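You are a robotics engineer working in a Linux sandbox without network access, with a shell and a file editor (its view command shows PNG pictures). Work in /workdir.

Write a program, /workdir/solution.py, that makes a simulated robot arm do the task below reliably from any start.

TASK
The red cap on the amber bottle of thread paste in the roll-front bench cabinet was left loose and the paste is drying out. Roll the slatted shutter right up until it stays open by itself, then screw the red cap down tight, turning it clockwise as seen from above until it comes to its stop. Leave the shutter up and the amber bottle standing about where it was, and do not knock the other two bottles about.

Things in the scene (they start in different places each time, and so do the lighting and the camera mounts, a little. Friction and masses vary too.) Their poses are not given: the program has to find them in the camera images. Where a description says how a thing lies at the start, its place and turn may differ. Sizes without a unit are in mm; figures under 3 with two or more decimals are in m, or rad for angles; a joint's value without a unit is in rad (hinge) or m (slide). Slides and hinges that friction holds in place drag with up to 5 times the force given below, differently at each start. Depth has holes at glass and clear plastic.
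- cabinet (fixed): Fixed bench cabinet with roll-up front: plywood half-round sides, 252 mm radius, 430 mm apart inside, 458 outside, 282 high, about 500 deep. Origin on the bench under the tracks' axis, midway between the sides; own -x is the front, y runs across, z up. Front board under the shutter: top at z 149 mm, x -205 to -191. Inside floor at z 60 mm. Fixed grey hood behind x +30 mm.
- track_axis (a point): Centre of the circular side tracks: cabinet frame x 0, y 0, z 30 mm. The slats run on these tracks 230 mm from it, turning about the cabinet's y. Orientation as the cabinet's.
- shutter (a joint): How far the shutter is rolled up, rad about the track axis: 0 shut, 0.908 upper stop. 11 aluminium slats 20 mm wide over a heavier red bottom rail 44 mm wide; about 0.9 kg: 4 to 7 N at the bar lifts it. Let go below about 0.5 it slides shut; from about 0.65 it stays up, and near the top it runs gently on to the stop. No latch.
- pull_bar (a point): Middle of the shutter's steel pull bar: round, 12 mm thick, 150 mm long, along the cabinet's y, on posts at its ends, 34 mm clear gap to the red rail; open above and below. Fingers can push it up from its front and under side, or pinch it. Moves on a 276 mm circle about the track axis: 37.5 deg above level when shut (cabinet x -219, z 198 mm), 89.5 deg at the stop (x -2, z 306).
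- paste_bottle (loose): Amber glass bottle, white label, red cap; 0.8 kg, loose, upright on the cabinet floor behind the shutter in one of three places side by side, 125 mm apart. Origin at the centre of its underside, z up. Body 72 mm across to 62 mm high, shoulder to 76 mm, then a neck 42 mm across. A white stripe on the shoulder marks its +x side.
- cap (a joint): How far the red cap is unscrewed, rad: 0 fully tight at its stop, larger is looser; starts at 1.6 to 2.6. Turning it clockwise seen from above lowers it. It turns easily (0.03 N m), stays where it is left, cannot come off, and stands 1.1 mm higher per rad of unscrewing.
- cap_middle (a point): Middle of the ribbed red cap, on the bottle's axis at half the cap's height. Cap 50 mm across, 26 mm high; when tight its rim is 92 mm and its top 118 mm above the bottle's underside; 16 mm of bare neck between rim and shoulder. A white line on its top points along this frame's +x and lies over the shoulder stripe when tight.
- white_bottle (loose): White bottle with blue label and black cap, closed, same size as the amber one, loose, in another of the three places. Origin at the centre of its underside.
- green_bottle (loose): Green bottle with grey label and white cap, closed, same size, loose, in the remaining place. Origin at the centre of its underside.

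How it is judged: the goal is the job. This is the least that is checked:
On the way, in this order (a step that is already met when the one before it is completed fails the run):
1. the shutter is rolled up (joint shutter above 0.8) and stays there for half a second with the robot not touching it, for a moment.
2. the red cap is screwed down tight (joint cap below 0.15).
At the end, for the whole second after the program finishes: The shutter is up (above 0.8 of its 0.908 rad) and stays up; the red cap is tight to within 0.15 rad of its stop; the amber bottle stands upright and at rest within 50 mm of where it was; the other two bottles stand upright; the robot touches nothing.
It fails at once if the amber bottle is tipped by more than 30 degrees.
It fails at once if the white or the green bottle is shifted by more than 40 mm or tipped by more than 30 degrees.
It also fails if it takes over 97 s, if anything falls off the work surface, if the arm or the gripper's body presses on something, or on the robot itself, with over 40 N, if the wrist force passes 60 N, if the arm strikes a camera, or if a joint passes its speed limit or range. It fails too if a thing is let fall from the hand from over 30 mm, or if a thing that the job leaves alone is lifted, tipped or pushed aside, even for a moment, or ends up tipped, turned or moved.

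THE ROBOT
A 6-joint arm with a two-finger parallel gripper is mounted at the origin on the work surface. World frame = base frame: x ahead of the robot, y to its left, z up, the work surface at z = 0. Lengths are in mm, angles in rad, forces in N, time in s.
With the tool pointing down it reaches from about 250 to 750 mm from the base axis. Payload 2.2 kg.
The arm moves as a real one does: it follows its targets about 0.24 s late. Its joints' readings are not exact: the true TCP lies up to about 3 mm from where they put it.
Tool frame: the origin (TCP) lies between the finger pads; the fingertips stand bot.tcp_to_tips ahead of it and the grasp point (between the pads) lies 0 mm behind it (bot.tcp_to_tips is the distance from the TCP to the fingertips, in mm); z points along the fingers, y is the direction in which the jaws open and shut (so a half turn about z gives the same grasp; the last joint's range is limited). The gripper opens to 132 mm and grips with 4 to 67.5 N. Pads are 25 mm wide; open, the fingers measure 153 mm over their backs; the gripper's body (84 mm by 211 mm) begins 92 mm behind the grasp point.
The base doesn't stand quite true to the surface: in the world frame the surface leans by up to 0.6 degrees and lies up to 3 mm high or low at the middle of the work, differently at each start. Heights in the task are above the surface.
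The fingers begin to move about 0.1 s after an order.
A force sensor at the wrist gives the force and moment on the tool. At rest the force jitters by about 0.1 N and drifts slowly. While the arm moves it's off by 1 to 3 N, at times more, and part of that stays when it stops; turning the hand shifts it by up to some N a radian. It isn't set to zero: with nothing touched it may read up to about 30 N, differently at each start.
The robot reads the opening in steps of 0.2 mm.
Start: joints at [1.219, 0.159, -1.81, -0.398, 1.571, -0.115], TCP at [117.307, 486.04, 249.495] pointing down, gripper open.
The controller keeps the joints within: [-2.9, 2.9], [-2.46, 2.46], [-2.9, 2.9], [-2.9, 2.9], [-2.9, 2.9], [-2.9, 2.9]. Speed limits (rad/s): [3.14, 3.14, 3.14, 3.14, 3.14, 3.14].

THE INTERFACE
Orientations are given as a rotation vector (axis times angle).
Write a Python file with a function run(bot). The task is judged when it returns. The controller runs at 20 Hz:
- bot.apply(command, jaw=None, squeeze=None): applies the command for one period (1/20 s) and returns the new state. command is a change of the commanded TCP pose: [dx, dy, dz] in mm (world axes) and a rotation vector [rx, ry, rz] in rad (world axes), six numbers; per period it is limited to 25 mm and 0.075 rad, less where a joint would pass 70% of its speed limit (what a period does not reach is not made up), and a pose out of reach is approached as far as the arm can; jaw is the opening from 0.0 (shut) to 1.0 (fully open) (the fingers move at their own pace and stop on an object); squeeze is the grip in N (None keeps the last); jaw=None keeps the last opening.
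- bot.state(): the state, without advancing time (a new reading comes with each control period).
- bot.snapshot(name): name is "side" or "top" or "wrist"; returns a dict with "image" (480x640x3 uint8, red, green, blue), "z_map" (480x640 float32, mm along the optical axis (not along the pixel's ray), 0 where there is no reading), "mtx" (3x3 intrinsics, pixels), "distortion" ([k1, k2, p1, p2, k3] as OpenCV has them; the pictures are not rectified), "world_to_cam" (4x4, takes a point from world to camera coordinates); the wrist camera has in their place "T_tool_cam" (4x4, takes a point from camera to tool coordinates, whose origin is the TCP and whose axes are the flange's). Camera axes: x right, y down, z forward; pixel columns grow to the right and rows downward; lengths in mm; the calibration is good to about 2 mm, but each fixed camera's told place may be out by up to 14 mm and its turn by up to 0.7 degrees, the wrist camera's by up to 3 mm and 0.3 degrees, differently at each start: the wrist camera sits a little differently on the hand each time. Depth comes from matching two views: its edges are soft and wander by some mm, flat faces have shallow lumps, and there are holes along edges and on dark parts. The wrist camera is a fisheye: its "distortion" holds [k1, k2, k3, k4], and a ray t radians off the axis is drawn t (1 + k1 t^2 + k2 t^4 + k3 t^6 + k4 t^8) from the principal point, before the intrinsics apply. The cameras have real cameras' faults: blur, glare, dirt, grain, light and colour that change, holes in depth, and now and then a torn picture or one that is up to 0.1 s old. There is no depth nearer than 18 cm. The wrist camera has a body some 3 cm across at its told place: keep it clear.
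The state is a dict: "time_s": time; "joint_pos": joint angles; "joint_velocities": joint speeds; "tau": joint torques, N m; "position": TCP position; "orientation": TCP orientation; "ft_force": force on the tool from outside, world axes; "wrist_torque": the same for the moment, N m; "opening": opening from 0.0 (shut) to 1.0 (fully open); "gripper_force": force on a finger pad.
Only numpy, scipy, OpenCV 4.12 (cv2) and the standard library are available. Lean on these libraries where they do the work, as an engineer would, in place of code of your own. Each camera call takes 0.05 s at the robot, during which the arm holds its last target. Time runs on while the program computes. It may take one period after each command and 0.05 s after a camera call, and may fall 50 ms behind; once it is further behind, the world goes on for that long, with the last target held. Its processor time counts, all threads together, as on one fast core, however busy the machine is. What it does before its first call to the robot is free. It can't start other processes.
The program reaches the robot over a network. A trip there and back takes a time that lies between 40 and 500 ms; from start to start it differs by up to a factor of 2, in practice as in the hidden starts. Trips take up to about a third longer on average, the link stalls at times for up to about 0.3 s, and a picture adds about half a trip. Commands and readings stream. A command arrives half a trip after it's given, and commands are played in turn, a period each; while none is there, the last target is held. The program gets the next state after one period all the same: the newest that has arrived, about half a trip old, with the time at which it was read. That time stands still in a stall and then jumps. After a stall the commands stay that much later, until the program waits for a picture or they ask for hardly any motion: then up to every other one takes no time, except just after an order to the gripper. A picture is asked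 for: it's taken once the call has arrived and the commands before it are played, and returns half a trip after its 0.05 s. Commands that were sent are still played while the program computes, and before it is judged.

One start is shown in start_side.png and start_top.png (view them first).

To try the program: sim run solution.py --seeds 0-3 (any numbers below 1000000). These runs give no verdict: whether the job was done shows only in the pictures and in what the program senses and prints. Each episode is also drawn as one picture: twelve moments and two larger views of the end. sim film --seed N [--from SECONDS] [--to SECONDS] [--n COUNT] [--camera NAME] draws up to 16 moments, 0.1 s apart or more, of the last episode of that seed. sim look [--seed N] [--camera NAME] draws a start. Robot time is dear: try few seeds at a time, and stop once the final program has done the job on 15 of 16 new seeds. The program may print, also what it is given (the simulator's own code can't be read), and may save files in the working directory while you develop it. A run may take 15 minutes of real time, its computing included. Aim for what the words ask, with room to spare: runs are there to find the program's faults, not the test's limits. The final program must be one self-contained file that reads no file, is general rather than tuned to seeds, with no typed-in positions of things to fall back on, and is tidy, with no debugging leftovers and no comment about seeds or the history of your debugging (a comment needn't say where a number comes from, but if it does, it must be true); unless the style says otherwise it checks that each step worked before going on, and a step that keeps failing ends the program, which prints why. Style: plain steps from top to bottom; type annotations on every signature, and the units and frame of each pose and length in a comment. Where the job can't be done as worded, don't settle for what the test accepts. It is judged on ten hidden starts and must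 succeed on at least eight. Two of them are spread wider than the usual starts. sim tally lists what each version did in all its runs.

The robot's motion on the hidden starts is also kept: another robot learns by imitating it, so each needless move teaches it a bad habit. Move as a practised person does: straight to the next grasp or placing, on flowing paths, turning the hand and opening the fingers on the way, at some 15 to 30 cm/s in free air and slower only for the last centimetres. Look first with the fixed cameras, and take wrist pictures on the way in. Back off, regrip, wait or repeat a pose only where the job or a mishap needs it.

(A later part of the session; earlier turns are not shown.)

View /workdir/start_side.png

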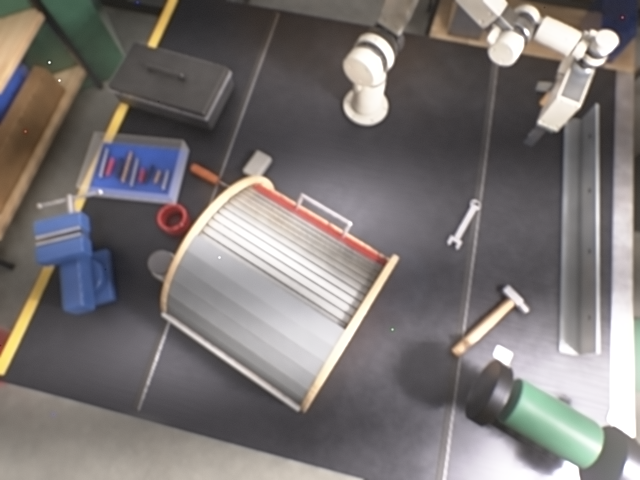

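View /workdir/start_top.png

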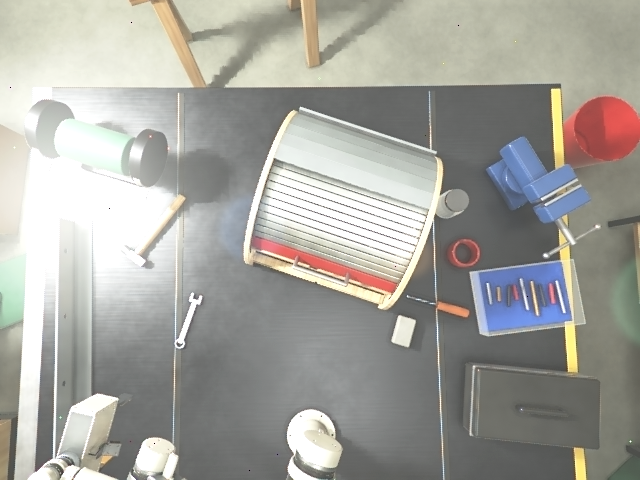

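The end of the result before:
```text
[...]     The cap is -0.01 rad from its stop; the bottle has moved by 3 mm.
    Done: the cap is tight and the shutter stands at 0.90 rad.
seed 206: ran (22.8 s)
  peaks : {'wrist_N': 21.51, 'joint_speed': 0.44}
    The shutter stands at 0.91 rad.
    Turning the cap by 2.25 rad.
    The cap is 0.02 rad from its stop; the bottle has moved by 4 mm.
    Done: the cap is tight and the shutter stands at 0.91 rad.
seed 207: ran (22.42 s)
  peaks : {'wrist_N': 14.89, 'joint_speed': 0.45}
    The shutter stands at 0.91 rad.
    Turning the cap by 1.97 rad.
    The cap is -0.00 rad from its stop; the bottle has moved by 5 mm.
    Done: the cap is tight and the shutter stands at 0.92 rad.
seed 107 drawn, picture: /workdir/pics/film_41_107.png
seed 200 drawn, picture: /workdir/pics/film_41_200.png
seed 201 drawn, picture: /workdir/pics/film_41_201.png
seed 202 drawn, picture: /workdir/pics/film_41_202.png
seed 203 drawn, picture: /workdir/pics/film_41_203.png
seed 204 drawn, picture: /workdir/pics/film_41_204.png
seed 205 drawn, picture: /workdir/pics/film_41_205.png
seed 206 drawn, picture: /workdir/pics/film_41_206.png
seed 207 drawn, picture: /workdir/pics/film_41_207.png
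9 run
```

```bash
cd /workdir; sim run solution.py --seeds 208-215 | sed 's/(forces smoothed.*limit)//' | grep -v 'printed\|drawn'; python3 - <<'E'
import cv2,glob,numpy as np
ims=[]
for s in range(200,216):
    a=cv2.imread(sorted(glob.glob(f'pics/film_*_{s}.png'))[-1])[675:];a=np.hstack([a[30:290,150:450],a[60:320,730:1030]]).copy();cv2.putText(a,str(s),(5,20),0,.7,(0,255,255),2);ims.append(a)
cv2.imwrite('m.png',np.vstack([np.hstack(ims[i:i+4]) for i in range(0,16,4)]))
E
sim tally | tail -8
```

View /workdir/m.png

```bash
cd /workdir; sed -n '1,70p;355,620p' solution.py
```

```text
seed 208: ran (21.98 s)
  peaks : {'wrist_N': 26.72, 'joint_speed': 0.46}
    The shutter stands at 0.91 rad.
    Turning the cap by 2.10 rad.
    The cap is 0.00 rad from its stop; the bottle has moved by 4 mm.
    Done: the cap is tight and the shutter stands at 0.90 rad.
seed 209: ran (20.34 s)
  peaks : {'wrist_N': 29.05, 'joint_speed': 0.34}
    The shutter stands at 0.90 rad.
    Turning the cap by 1.94 rad.
    The cap is -0.00 rad from its stop; the bottle has moved by 1 mm.
    Done: the cap is tight and the shutter stands at 0.91 rad.
seed 210: ran (26.46 s)
  peaks : {'wrist_N': 17.9, 'joint_speed': 0.45}
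    The shutter stands at 0.90 rad.
    Turning the cap by 2.82 rad.
    The cap is 0.03 rad from its stop; the bottle has moved by 9 mm.
    Done: the cap is tight and the shutter stands at 0.90 rad.
seed 211: ran (24.22 s)
  peaks : {'wrist_N': 27.06, 'joint_speed': 0.49}
    The shutter stands at 0.91 rad.
    Turning the cap by 2.83 rad.
    The cap is -0.00 rad from its stop; the bottle has moved by 8 mm.
    Done: the cap is tight and the shutter stands at 0.91 rad.
seed 212: ran (28.83 s)
  peaks : {'wrist_N': 16.47, 'joint_speed': 0.43}
    The shutter stands at 0.89 rad.
    Turning the cap by 2.67 rad.
    The cap is -0.00 rad from its stop; the bottle has moved by 2 mm.
    Done: the cap is tight and the shutter stands at 0.90 rad.
seed 213: ran (23.87 s)
  peaks : {'wrist_N': 18.69, 'joint_speed': 0.45}
    The shutter stands at 0.90 rad.
    Turning the cap by 2.15 rad.
    The cap is 0.00 rad from its stop; the bottle has moved by 6 mm.
    Done: the cap is tight and the shutter stands at 0.90 rad.
seed 214: ran (21.43 s)
  peaks : {'wrist_N': 22.0, 'joint_speed': 0.48}
    The shutter stands at 0.90 rad.
    Turning the cap by 2.17 rad.
    The cap is 0.01 rad from its stop; the bottle has moved by 6 mm.
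    Done: the cap is tight and the shutter stands at 0.89 rad.
seed 215: ran (26.1 s)
  peaks : {'wrist_N': 18.39, 'joint_speed': 0.41}
    The shutter stands at 0.92 rad.
    Turning the cap by 2.41 rad.
    The cap is -0.01 rad from its stop; the bottle has moved by 2 mm.
    Done: the cap is tight and the shutter stands at 0.92 rad.
8 run
version 1, probe.py: 6 runs, on seeds 0-5; peak wrist force 2 N, highest fall 0 mm, largest shift of a thing to be left alone 0 mm
version 2, dev.py: 5 runs, on seeds 0-2; peak wrist force 33 N, highest fall 0 mm, largest shift of a thing to be left alone 6 mm
version 3, dev.py: 12 runs, on seeds 3-8,10-13; peak wrist force 39 N, highest fall 0 mm, largest shift of a thing to be left alone 12 mm
version 4, fold.py: 1 runs, on seeds 1; peak wrist force 1 N, highest fall 0 mm, largest shift of a thing to be left alone 0 mm
version 5, solution.py: 8 runs, on seeds 100-107; peak wrist force 59 N, highest fall 0 mm, largest shift of a thing to be left alone 11 mm
version 6, solution.py as it stands: 17 runs, on seeds 107,200-215; peak wrist force 31 N, highest fall 0 mm, largest shift of a thing to be left alone 11 mm
```

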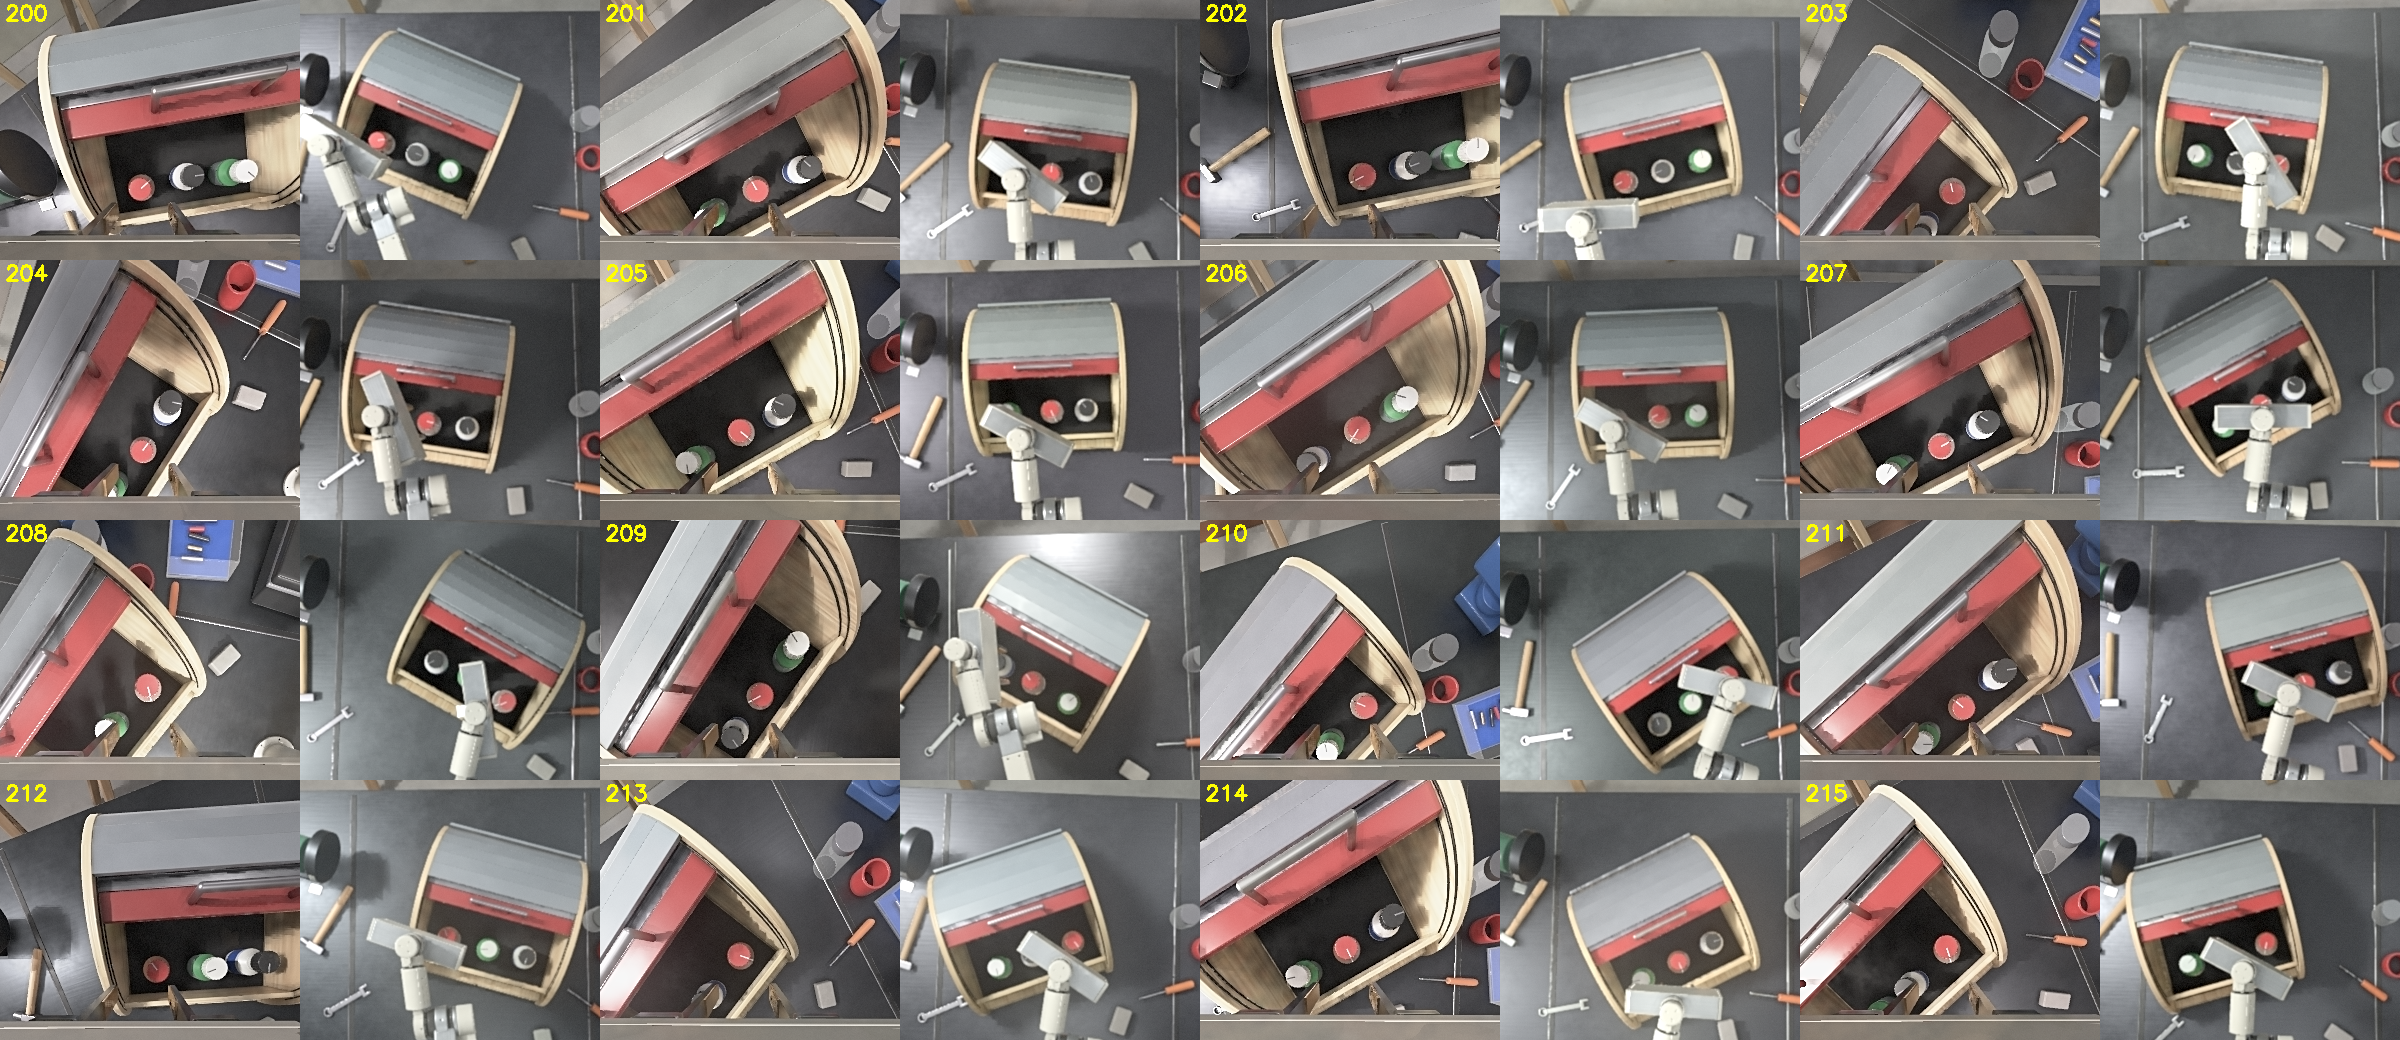

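```text
"""Roll up the shutter of the bench cabinet, then screw the red cap of the amber bottle tight.

1. Find the cabinet with a fixed camera, and refine its pose with the wrist camera on the way in.
2. Push the pull bar up its arc with the edges of the fingers, and see that the shutter stays up.
3. Find the red cap, and read how loose it is from its line and the stripe on the bottle.
4. Screw it down in as few strokes as the cabinet leaves room for, pressing lightly on the bottle.
5. Lift the hand, and see that the line lies over the stripe and that the shutter is still up.

Lengths are in mm, angles in rad, forces in N, times in s.
Frames: world (robot base); cabinet (origin on the bench under the track axis, -x to the front,
z up); tool (origin at the TCP, z along the fingers, y along the jaws' travel).
"""
from typing import Any, Callable, NamedTuple, Optional

import cv2
import numpy as np
from scipy import ndimage
from scipy.optimize import least_squares
from scipy.spatial.transform import Rotation, Slerp

# Cabinet (mm, cabinet frame; radii and elevations are about the track axis).
AXIS_Z = 30.0
SLAT_RADIUS = 233.5
HOOD_RADIUS, HOOD_X = 250.0, 30.0
SIDE_RADIUS, SIDE_INNER_Y, SIDE_OUTER_Y = 252.0, 215.0, 229.0
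BOARD_INNER_X, FLOOR_Z = -191.0, 60.0
BAR_CIRCLE, BAR_RADIUS, BAR_HALF_LENGTH = 276.0, 6.0, 75.0
RAIL_RADIUS, RAIL_HALF_WIDTH = 236.0, 22.0
BAR_SHUT_ELEVATION = np.radians(37.5)  # rad
SHUTTER_STOP = 0.908  # rad
SHUTTER_UP = 0.83  # rad; a reading above this counts as up

# Bottle (mm; heights above its underside with the cap tight).
CAP_RADIUS, CAP_HEIGHT, CAP_TOP = 25.0, 26.0, 118.0
SHOULDER_RADII, SHOULDER_HEIGHTS = (21.0, 36.0), (76.0, 62.0)
THREAD_PITCH = 1.1  # mm/rad
LOOSE_RANGE = (1.6, 2.6)  # rad, how far the cap is unscrewed at the start
CAP_TIGHT = 0.09  # rad; a reading below this counts as tight

# Gripper (mm, tool frame).
FULL_OPENING = 132.0
PAD_HALF_WIDTH = 12.5
BODY_CENTRE, BODY_HALF_SIZE = np.array([0.0, 0.0, -137.0]), np.array([42.0, 105.5, 45.0])

# Motion.
PERIOD = 0.05  # s
FAST, MEDIUM, SLOW = 280.0, 180.0, 70.0  # mm/s
TURN_RATES = np.array([0.6, 0.6, 1.3])  # rad/s about the world's x, y and z that go with FAST
RAMP_TIME = 0.4  # s from rest to FAST
BLOCKED_FORCE = 38.0  # N
BASE_BERTH = 380.0  # mm from the base axis; a path that would pass nearer is bent outward
ATTEMPTS = 3

# Pushing the bar and looking.
LOOK_LEAN = 0.12  # rad; keeps the fingers out of the wrist camera's view straight down
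PUSH_GAP = 30.0  # mm between the jaws
PUSH_END = 0.92  # rad; a little past the stop, since the springy arm falls some mm short
BEFORE_SHUTTER = np.array([-275.0, 0.0, 250.0])  # mm, cabinet frame: TCP for the picture of the front
ABOVE_OPENING = np.array([-165.0, 0.0, 280.0])  # mm, cabinet frame: TCP for the picture of the bottles

# Turning the cap.
CAP_LEAN = 0.5  # rad; keeps the gripper's wide body away from the bar and the sides
CAP_GAP = 78.0  # mm between the open jaws
GRIP_DEPTH = 5.0  # mm of the TCP below the cap's top
GRIP_FORCE = 25.0  # N
PRESS_FORCE = 11.0  # N, downward, so that the floor holds the bottle against the turning
EXTRA_TURN = 0.25  # rad beyond the angle that was read, to seat the cap on its stop
BODY_MARGIN = 11.0  # mm kept between the gripper's body and the cabinet

UP = np.array([0.0, 0.0, 1.0])
    spokes = top + np.arange(11.0, 22.0)[:, None, None] * np.c_[np.cos(angles), np.sin(angles), 0 * angles]
    pixels = view.wrist_pixels(cabinet.to_world(spokes))
    green = cv2.remap(view.shot["image"][..., 1].astype(np.float32), pixels, None, cv2.INTER_LINEAR)
    brightness = np.median(green, axis=0)
    contrast = brightness - ndimage.median_filter(brightness, 61, mode="wrap")
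    peak = np.argmax(ndimage.uniform_filter1d(contrast, 9, mode="wrap"))
    near = np.cos(angles - angles[peak]) > np.cos(0.3)
    if contrast[peak] < max(8.0, 2.0 * contrast[~near].max()):
        return None
    return float(np.angle(np.sum((np.maximum(contrast, 0.0) * np.exp(1j * angles))[near])))


def find_stripe(view: View, cabinet: Pose, top: np.ndarray) -> Optional[float]:
    """Direction (rad, cabinet frame) of the stripe under the cap whose top is at top (mm, cabinet frame).

    The glass gives no depth, so the stripe is all that has depth on the bottle's shoulder.
    """
    column, row = view.wrist_pixels(cabinet.to_world(top - 50.0 * UP)).astype(int)
    window = np.s_[max(row - 55, 0):row + 55, max(column - 55, 0):column + 55]
    points = cabinet.to_local(view.cloud(1, window).reshape(-1, 3)) - top  # mm from the cap's top
    radius = np.hypot(points[:, 0], points[:, 1])
    shoulder = np.interp(radius, SHOULDER_RADII, SHOULDER_HEIGHTS) - CAP_TOP
    points = points[(np.abs(points[:, 2] - shoulder) < 6.0) & (radius < SHOULDER_RADII[1] - 0.5)]
    # The cap's soft edge leaves stray points: keep those whose ray passes well clear of it.
    eye = cabinet.to_local(view.camera.pos) - top  # mm from the cap's top
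    for level in (0.0, -CAP_HEIGHT):
        crossing = eye + (points - eye) * ((level - eye[2]) / (points[:, 2:] - eye[2]))
        points = points[np.hypot(crossing[:, 0], crossing[:, 1]) > CAP_RADIUS + 1.0]
    if len(points) < 6:
        return None
    directions = np.exp(1j * np.arctan2(points[:, 1], points[:, 0]))
    together = np.abs(directions[:, None] - directions) < 0.14
    stripe = directions[together[np.argmax(together.sum(axis=1))]]
    return float(np.angle(stripe.sum())) if len(stripe) >= max(6, 0.7 * len(points)) else None


def find_cap(view: View, cabinet: Pose) -> Optional[Cap]:
    """The red cap and its marks in a wrist picture."""
    top = find_cap_top(view, cabinet)
    if top is None:
        return None
    line, stripe = find_line(view, cabinet, top), find_stripe(view, cabinet, top)
    if line is None or stripe is None:
        return Cap(top, line, None)
    loose = (line - stripe + 0.2) % (2 * np.pi) - 0.2
    return Cap(top, line, loose if loose < LOOSE_RANGE[1] + 0.2 else None)


# ---------------------------------------------------------------- rolling up the shutter

def starting_lean(cabinet: Pose) -> float:
    """The hand's lean (rad) at the shut bar: as far toward the track axis as the folding elbow allows."""
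    reach = np.linalg.norm(cabinet.to_world(about_axis(BAR_CIRCLE, BAR_SHUT_ELEVATION, 0.0))[:2])  # mm
    return float(np.interp(reach, [370.0, 470.0], [0.22, 0.46]))


def go_before_shutter(arm: Arm, cabinet: Pose) -> None:
    """Bring the hand in front of the shut shutter, between the robot's base and the cabinet."""
    goal = hand_pose(cabinet, BEFORE_SHUTTER, 0.0, starting_lean(cabinet))
    via = (arm.target.pos + goal.pos) / 2 + 70.0 * UP  # mm, world
    via[:2] *= max(1.0, BASE_BERTH / np.linalg.norm(via[:2]))
    in_front = np.minimum(cabinet.to_local(via), [BEFORE_SHUTTER[0], np.inf, np.inf])  # mm, cabinet frame
    arm.travel(curve(arm.target, [cabinet.to_world(in_front)], goal), PUSH_GAP)


def pushing_pose(cabinet: Pose, shutter: float) -> Pose:
    """Hand pose (world) with the fingers' edges against the bar at this shutter angle (rad).

    The fingers start deep and draw up along the bar, so that their friction lifts it and cannot wedge it.
    """
    lean = np.interp(shutter, [0.2, SHUTTER_STOP], [starting_lean(cabinet), LOOK_LEAN])
    depth = np.interp(shutter, [-0.05, 0.1, 0.3, 0.6], [30.0, 15.0, 8.0, 5.0])  # mm of the TCP past the bar
    along, forward = np.array([np.sin(lean), 0.0, -np.cos(lean)]), np.array([np.cos(lean), 0.0, np.sin(lean)])
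    bar = about_axis(BAR_CIRCLE, BAR_SHUT_ELEVATION + shutter, 0.0)
    return hand_pose(cabinet, bar + depth * along - (BAR_RADIUS + PAD_HALF_WIDTH) * forward, 0.0, lean)


def push_bar(arm: Arm, cabinet: Pose, shutter: float) -> bool:
    """Scoop the fingers under the bar at this shutter angle (rad) and push it to the top in one sweep."""
    run_up = shutter - 0.05  # rad
    start = pushing_pose(cabinet, run_up)
    in_front = start.pos + cabinet.rot.apply([-18.0, 0.0, 0.0])  # mm, world
    path = curve(arm.target, [in_front + 10.0 * UP, in_front - 10.0 * UP], start, end_speed=SLOW)
    for angle in np.linspace(run_up, PUSH_END, 70):
        path.append(Waypoint(pushing_pose(cabinet, angle), MEDIUM if shutter + 0.06 < angle < 0.84 else SLOW))
    return arm.follow(path, PUSH_GAP)


def roll_up_shutter(arm: Arm, cabinet: Pose) -> tuple[Pose, float, View]:
    """Roll the shutter up, given the cabinet's rough pose (world).

    Gives the cabinet's exact pose (world), the shutter's angle (rad) and a view inside.
    """
    shutter = 0.0  # rad
    for _ in range(ATTEMPTS):
        if shutter < 0.15:
            shutter = 0.0
            go_before_shutter(arm, cabinet)
            cabinet, _ = arm.see("the shut cabinet", lambda view: refine_cabinet(view, cabinet))
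        if not push_bar(arm, cabinet, shutter):
            print("The bar did not give way.")
            continue
        arm.travel(curve(arm.target, [], hand_pose(cabinet, ABOVE_OPENING, 0.0, LOOK_LEAN)), CAP_GAP)
        shutter, inside = arm.see("the shutter's edge", lambda view: read_shutter(view, cabinet))
        print(f"The shutter stands at {shutter:.2f} rad.")
        if shutter > SHUTTER_UP:
            return cabinet, shutter, inside
    raise StepFailed("the shutter does not stay up")


# ---------------------------------------------------------------- screwing the cap down

class Strokes(NamedTuple):
    """Equal clockwise turns of the hand about the cap."""
    first_yaw: float  # rad about the cabinet's z
    last_yaw: float  # rad about the cabinet's z
    count: int


def open_cabinet_outline(shutter: float) -> np.ndarray:
    """Points (mm, cabinet frame) on the rims of the sides, the rail and the bar at a shutter angle (rad)."""
    elevation = BAR_SHUT_ELEVATION + min(shutter, SHUTTER_STOP)
    rims = about_axis(SIDE_RADIUS, np.radians(np.arange(25.0, 110.0))[:, None],
                      np.array([-SIDE_OUTER_Y, -SIDE_INNER_Y, SIDE_INNER_Y, SIDE_OUTER_Y]))
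    rail = about_axis(np.array([[RAIL_RADIUS], [RAIL_RADIUS - 12.0]]), elevation - RAIL_HALF_WIDTH / RAIL_RADIUS,
                      np.linspace(-SIDE_INNER_Y, SIDE_INNER_Y, 87))
    bar = about_axis(np.linspace(RAIL_RADIUS, BAR_CIRCLE + BAR_RADIUS, 6)[:, None],
                     elevation - BAR_RADIUS / BAR_CIRCLE, np.linspace(-1, 1, 33) * (BAR_HALF_LENGTH + BAR_RADIUS))
    return np.vstack([part.reshape(-1, 3) for part in (rims, rail, bar)])


def plan_strokes(cabinet: Pose, shutter: float, top: np.ndarray, turn: float) -> Strokes:
    """The fewest strokes that add up to turn (rad).

    They lie in the middle of the room the hand has about the cap at top (mm, cabinet frame)
    with the shutter at this angle (rad).
    """
    outline = cabinet.to_world(open_cabinet_outline(shutter))  # mm, world
    yaws = np.linspace(-1.2, 1.2, 81)
    clearance = np.zeros(len(yaws))  # mm
    for index, yaw in enumerate(yaws):
        local = hand_pose(cabinet, top - GRIP_DEPTH * UP, yaw, CAP_LEAN).to_local(outline)
        outside = np.maximum(np.abs(local - BODY_CENTRE) - BODY_HALF_SIZE, 0.0)
        clearance[index] = np.linalg.norm(outside, axis=1).min()
    spans, _ = ndimage.label(clearance > BODY_MARGIN)
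    room = yaws[(spans == spans[np.argmax(clearance)]) & (spans > 0)]
    if len(room) < 10:
        raise StepFailed("there is no room for the hand to turn the cap")
    count = int(np.ceil(turn / np.ptp(room)))
    return Strokes(room.mean() + turn / count / 2, room.mean() - turn / count / 2, count)


def swing(cabinet: Pose, start: np.ndarray, end: np.ndarray, yaws: tuple[float, float],
          speed: float) -> list[Waypoint]:
    """A turn of the leaning hand between two yaws (rad), its TCP going from start to end (mm, cabinet frame)."""
    return [Waypoint(hand_pose(cabinet, tcp, yaw, CAP_LEAN), speed)
            for tcp, yaw in zip(np.linspace(start, end, 40), np.linspace(*yaws, 40))]


def press_and_turn(arm: Arm, path: list[Waypoint], free_force: np.ndarray) -> bool:
    """Press down on the gripped cap, then keep pressing along the path; False if that fails.

    free_force (N, world axes) is what the wrist sensor read before the grip.
    """
    # The arm is springy: commanding it a few mm below where it stands makes the pressing force.
    start = arm.target
    first_sink = start.pos[2] - arm.measured().pos[2] + 3.0  # mm
    sink = first_sink

    def press(pose: Pose) -> np.ndarray:
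        """One period at this pose (world), lowered to keep up the pressing force; gives the force (N)."""
        nonlocal sink
        sink += 0.3 * PERIOD * (PRESS_FORCE - (arm.force() - free_force)[2])
        sink = np.clip(sink, first_sink - 4.0, first_sink + 8.0)
        arm.step(Pose(pose.pos - sink * UP, pose.rot))
        return arm.force() - free_force

    pressing = any(press(start)[2] > 0.35 * PRESS_FORCE for _ in range(50))
    turned = pressing and all(np.linalg.norm(press(pose)) < BLOCKED_FORCE for pose in time_path(path))
    # Ease off while the arm catches up, so that the hand does not drop when it lets go.
    arm.step(Pose(np.r_[arm.target.pos[:2], arm.measured().pos[2]], arm.target.rot))
    arm.wait_until(lambda: arm.is_near_target(15.0, 0.07), 0.8)
    return turned


def turn_cap(arm: Arm, cabinet: Pose, tcp: np.ndarray, yaws: tuple[float, float]) -> bool:
    """Grip the cap at tcp (mm, cabinet frame), turn it between two yaws (rad) and let go; False if it failed."""
    arm.wait_until(lambda: arm.is_near_target(8.0, 0.08), 1.0)
    free_force = arm.force()
    arm.step(arm.target, 2 * CAP_RADIUS - 20.0)
    holding = arm.wait_until(lambda: arm.state["gripper_force"] > 0.6 * GRIP_FORCE
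                             and abs(arm.state["opening"] * FULL_OPENING - 2 * CAP_RADIUS) < 6.0, 1.5)
    down_the_thread = tcp - THREAD_PITCH * (yaws[0] - yaws[1]) * UP  # mm, cabinet frame
    turned = holding and press_and_turn(arm, swing(cabinet, tcp, down_the_thread, yaws, MEDIUM), free_force)
    arm.step(arm.target, CAP_GAP)
    if not arm.wait_until(lambda: arm.state["opening"] * FULL_OPENING > 2 * CAP_RADIUS + 5.0, 1.5):
        raise StepFailed("the jaws do not let go of the cap")
    return turned


def screw_down(arm: Arm, cabinet: Pose, top: np.ndarray, strokes: Strokes) -> None:
    """Come down on the cap at top (mm, cabinet frame) and make the strokes, swinging back between them."""
    first, last, count = strokes
    tcp = top - GRIP_DEPTH * UP  # mm, cabinet frame
    grip = hand_pose(cabinet, tcp, first, CAP_LEAN)
    above = grip.pos + 0.7 * (arm.target.pos[2] - grip.pos[2]) * UP  # mm, world
    if not arm.follow(curve(arm.target, [above, above], grip, 240.0, SLOW)):
        print("The hand was blocked on its way to the cap.")
        return
    for stroke in range(count):
        if stroke > 0:
            tcp = tcp - THREAD_PITCH * (first - last) * UP
            arm.travel(swing(cabinet, cabinet.to_local(arm.target.pos), tcp, (last, first), FAST))
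        if not turn_cap(arm, cabinet, tcp, (first, last)):
            print("A stroke on the cap went wrong.")
            return


def inspect_cap(arm: Arm, cabinet: Pose, view: View, top: np.ndarray, stripe: Optional[float],
                yaw: float) -> tuple[Cap, View]:
    """Look down at top (mm, cabinet frame) for the cap, from the side where the stripe (rad) is expected.

    The hand takes this yaw (rad); view is an earlier wrist picture, for the camera's mount.
    If the marks cannot be read, it looks again from higher up.
    """
    direction = np.zeros(3) if stripe is None else np.array([np.cos(stripe), np.sin(stripe), 0.0])
    cap = None
    for height, aside in ((295.0, 30.0), (320.0, 10.0), (340.0, 60.0)):  # mm of the camera from the cap's top
        eye = hand_pose(cabinet, top + height * UP + aside * direction, yaw, LOOK_LEAN)
        pose = Pose(eye.to_world(-view.shot["T_tool_cam"][:3, 3]), eye.rot)
        rise = max(pose.pos[2] - arm.target.pos[2], 0.0)  # mm; the fingers leave the cap straight up
        arm.travel(curve(arm.target, [arm.target.pos + 0.8 * rise * UP] if rise > 40.0 else [], pose, 240.0))
        view = arm.look("wrist")
        cap = find_cap(view, cabinet) or cap
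        if cap is not None and cap.loose is not None:
            break
    if cap is None:
        raise StepFailed("could not make out the red cap")
    return cap, view


def tighten_cap(arm: Arm, cabinet: Pose, shutter: float, view: View) -> View:
    """Screw the red cap tight, given the shutter's angle (rad) and a view inside; give the closing view."""
    cap = find_cap(view, cabinet)
    if cap is None:
        opening = np.array([BOARD_INNER_X / 2, 0.0, FLOOR_Z + CAP_TOP])  # mm, cabinet frame: where to look again
        cap, view = inspect_cap(arm, cabinet, view, opening, None, 0.0)
    if cap.loose is None:
        usual = float(np.mean(LOOSE_RANGE))
        yaw = plan_strokes(cabinet, shutter, cap.top, usual + EXTRA_TURN).first_yaw
        cap, view = inspect_cap(arm, cabinet, view, cap.top, None if cap.line is None else cap.line - usual, yaw)
    start = cap.top  # mm, cabinet frame
    for _ in range(ATTEMPTS):
        turn = (LOOSE_RANGE[1] if cap.loose is None else cap.loose) + EXTRA_TURN
        print(f"Turning the cap by {turn:.2f} rad.")
        strokes = plan_strokes(cabinet, shutter, cap.top, turn)
        screw_down(arm, cabinet, cap.top, strokes)
        stripe = None if cap.line is None else cap.line - turn
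        cap, view = inspect_cap(arm, cabinet, view, cap.top, stripe, strokes.last_yaw)
        moved = np.linalg.norm((cap.top - start)[:2])  # mm
        if moved > 35.0:
            raise StepFailed(f"the bottle has moved by {moved:.0f} mm")
        if cap.loose is None:
            raise StepFailed("the cap was turned, but its marks cannot be read to confirm that it is tight")
        print(f"The cap is {cap.loose:.2f} rad from its stop; the bottle has moved by {moved:.0f} mm.")
        if cap.loose < CAP_TIGHT:
```

```bash
cd /workdir; cat > chk.py <<'E'
import sys;sys.path.insert(0,'/workdir')
import numpy as np,cv2,solution as S
from scipy import ndimage
def caps(v,c):
    q=c.to_local(v.cloud(1));l,n=ndimage.label((abs(q[...,2]-179)<6)&(abs(q[...,0]+110)<60)&(abs(q[...,1])<195))
    print(sorted([(q[l==i][:,1].mean().round(1).item(),q[l==i][:,0].mean().round(1).item()) for i in range(1,n+1) if (l==i).sum()>300]))
def run(bot):
    a=S.Arm(bot);r,_=a.see('c',S.find_cabinet,('top',));c,sh,v=S.roll_up_shutter(a,r);caps(v,c);print('red',S.find_cap(v,c))
    S.tighten_cap(a,c,sh,v);a.travel(S.curve(a.target,[],S.hand_pose(c,S.ABOVE_OPENING,0,S.LOOK_LEAN)));w=a.look('wrist');caps(w,c);print('red',S.find_cap(w,c))
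    cv2.imwrite('/workdir/m.png',np.hstack([v.shot['image'],w.shot['image']])[60:340,:,::-1])
E
sim run chk.py --seeds 107; sim tally | tail -2
```

View /workdir/m.png

```text
seed 107: ran (25.74 s, 0.14 s of it while the program computed)
  peaks (forces smoothed over 0.04 s; joint_speed as a share of its limit): {'wrist_N': 30.59, 'joint_speed': 0.45}
  printed:
    The shutter stands at 0.91 rad.
    [(-119.7, -117.5), (1.9, -106.8), (124.7, -117.2)]
    red Cap(top=array([-117.21436808,  128.27340586,  179.16446688]), line=1.1169906914322238, loose=2.367191385020239)
    Turning the cap by 2.62 rad.
    The cap is 0.03 rad from its stop; the bottle has moved by 9 mm.
    [(-120.3, -116.0), (1.7, -105.8), (118.7, -122.5)]
    red Cap(top=array([-122.60219427,  121.67300746,  176.63697284]), line=-1.4669025663050528, loose=0.02358690918872841)
seed 107 drawn, picture: /workdir/pics/film_50_107.png
1 run
version 6, solution.py as it stands: 17 runs, on seeds 107,200-215; peak wrist force 31 N, highest fall 0 mm, largest shift of a thing to be left alone 11 mm
version 7, chk.py: 1 runs, on seeds 107; peak wrist force 31 N, highest fall 0 mm, largest shift of a thing to be left alone 9 mm
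```

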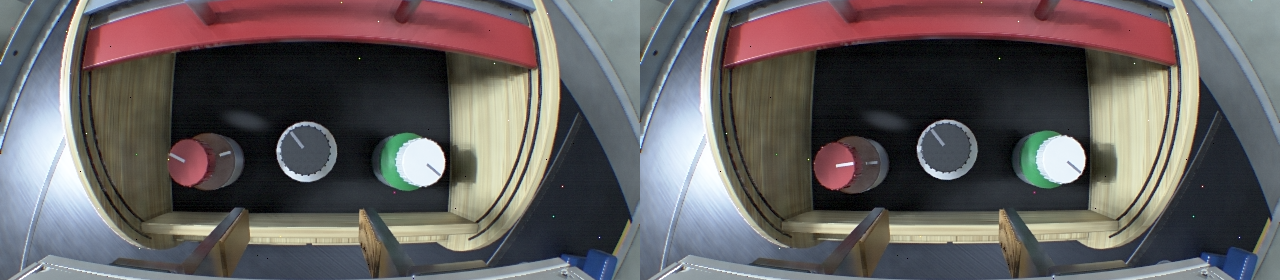

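```bash
cd /workdir; mkdir -p scratch; for f in *.py *.txt m*.png data; do [ $f != solution.py ] && mv $f scratch/; done; rm -rf __pycache__; ls; tail -20 solution.py; sim tally | grep stands
```

```text
pics
scratch
solution.py
start_side.png
start_top.png
        if cap.loose < CAP_TIGHT:
            return view
    raise StepFailed("the cap does not come to its stop")


# ---------------------------------------------------------------- the job

def run(bot: Any) -> None:
    """Do the job, or print why it could not be done."""
    arm = Arm(bot)
    try:
        rough, _ = arm.see("the cabinet", find_cabinet, ("top", "side", "top", "side"))
        cabinet, shutter, view = roll_up_shutter(arm, rough)
        view = tighten_cap(arm, cabinet, shutter, view)
        shutter = read_shutter(view, cabinet)
        if shutter is None or shutter < SHUTTER_UP:
            raise StepFailed("the cap is tight, but the shutter is not seen to be up")
        print(f"Done: the cap is tight and the shutter stands at {shutter:.2f} rad.")
    except StepFailed as failure:
        print(f"Stopped: {failure}.")
version 6, solution.py as it stands: 17 runs, on seeds 107,200-215; peak wrist force 31 N, highest fall 0 mm, largest shift of a thing to be left alone 11 mm
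```

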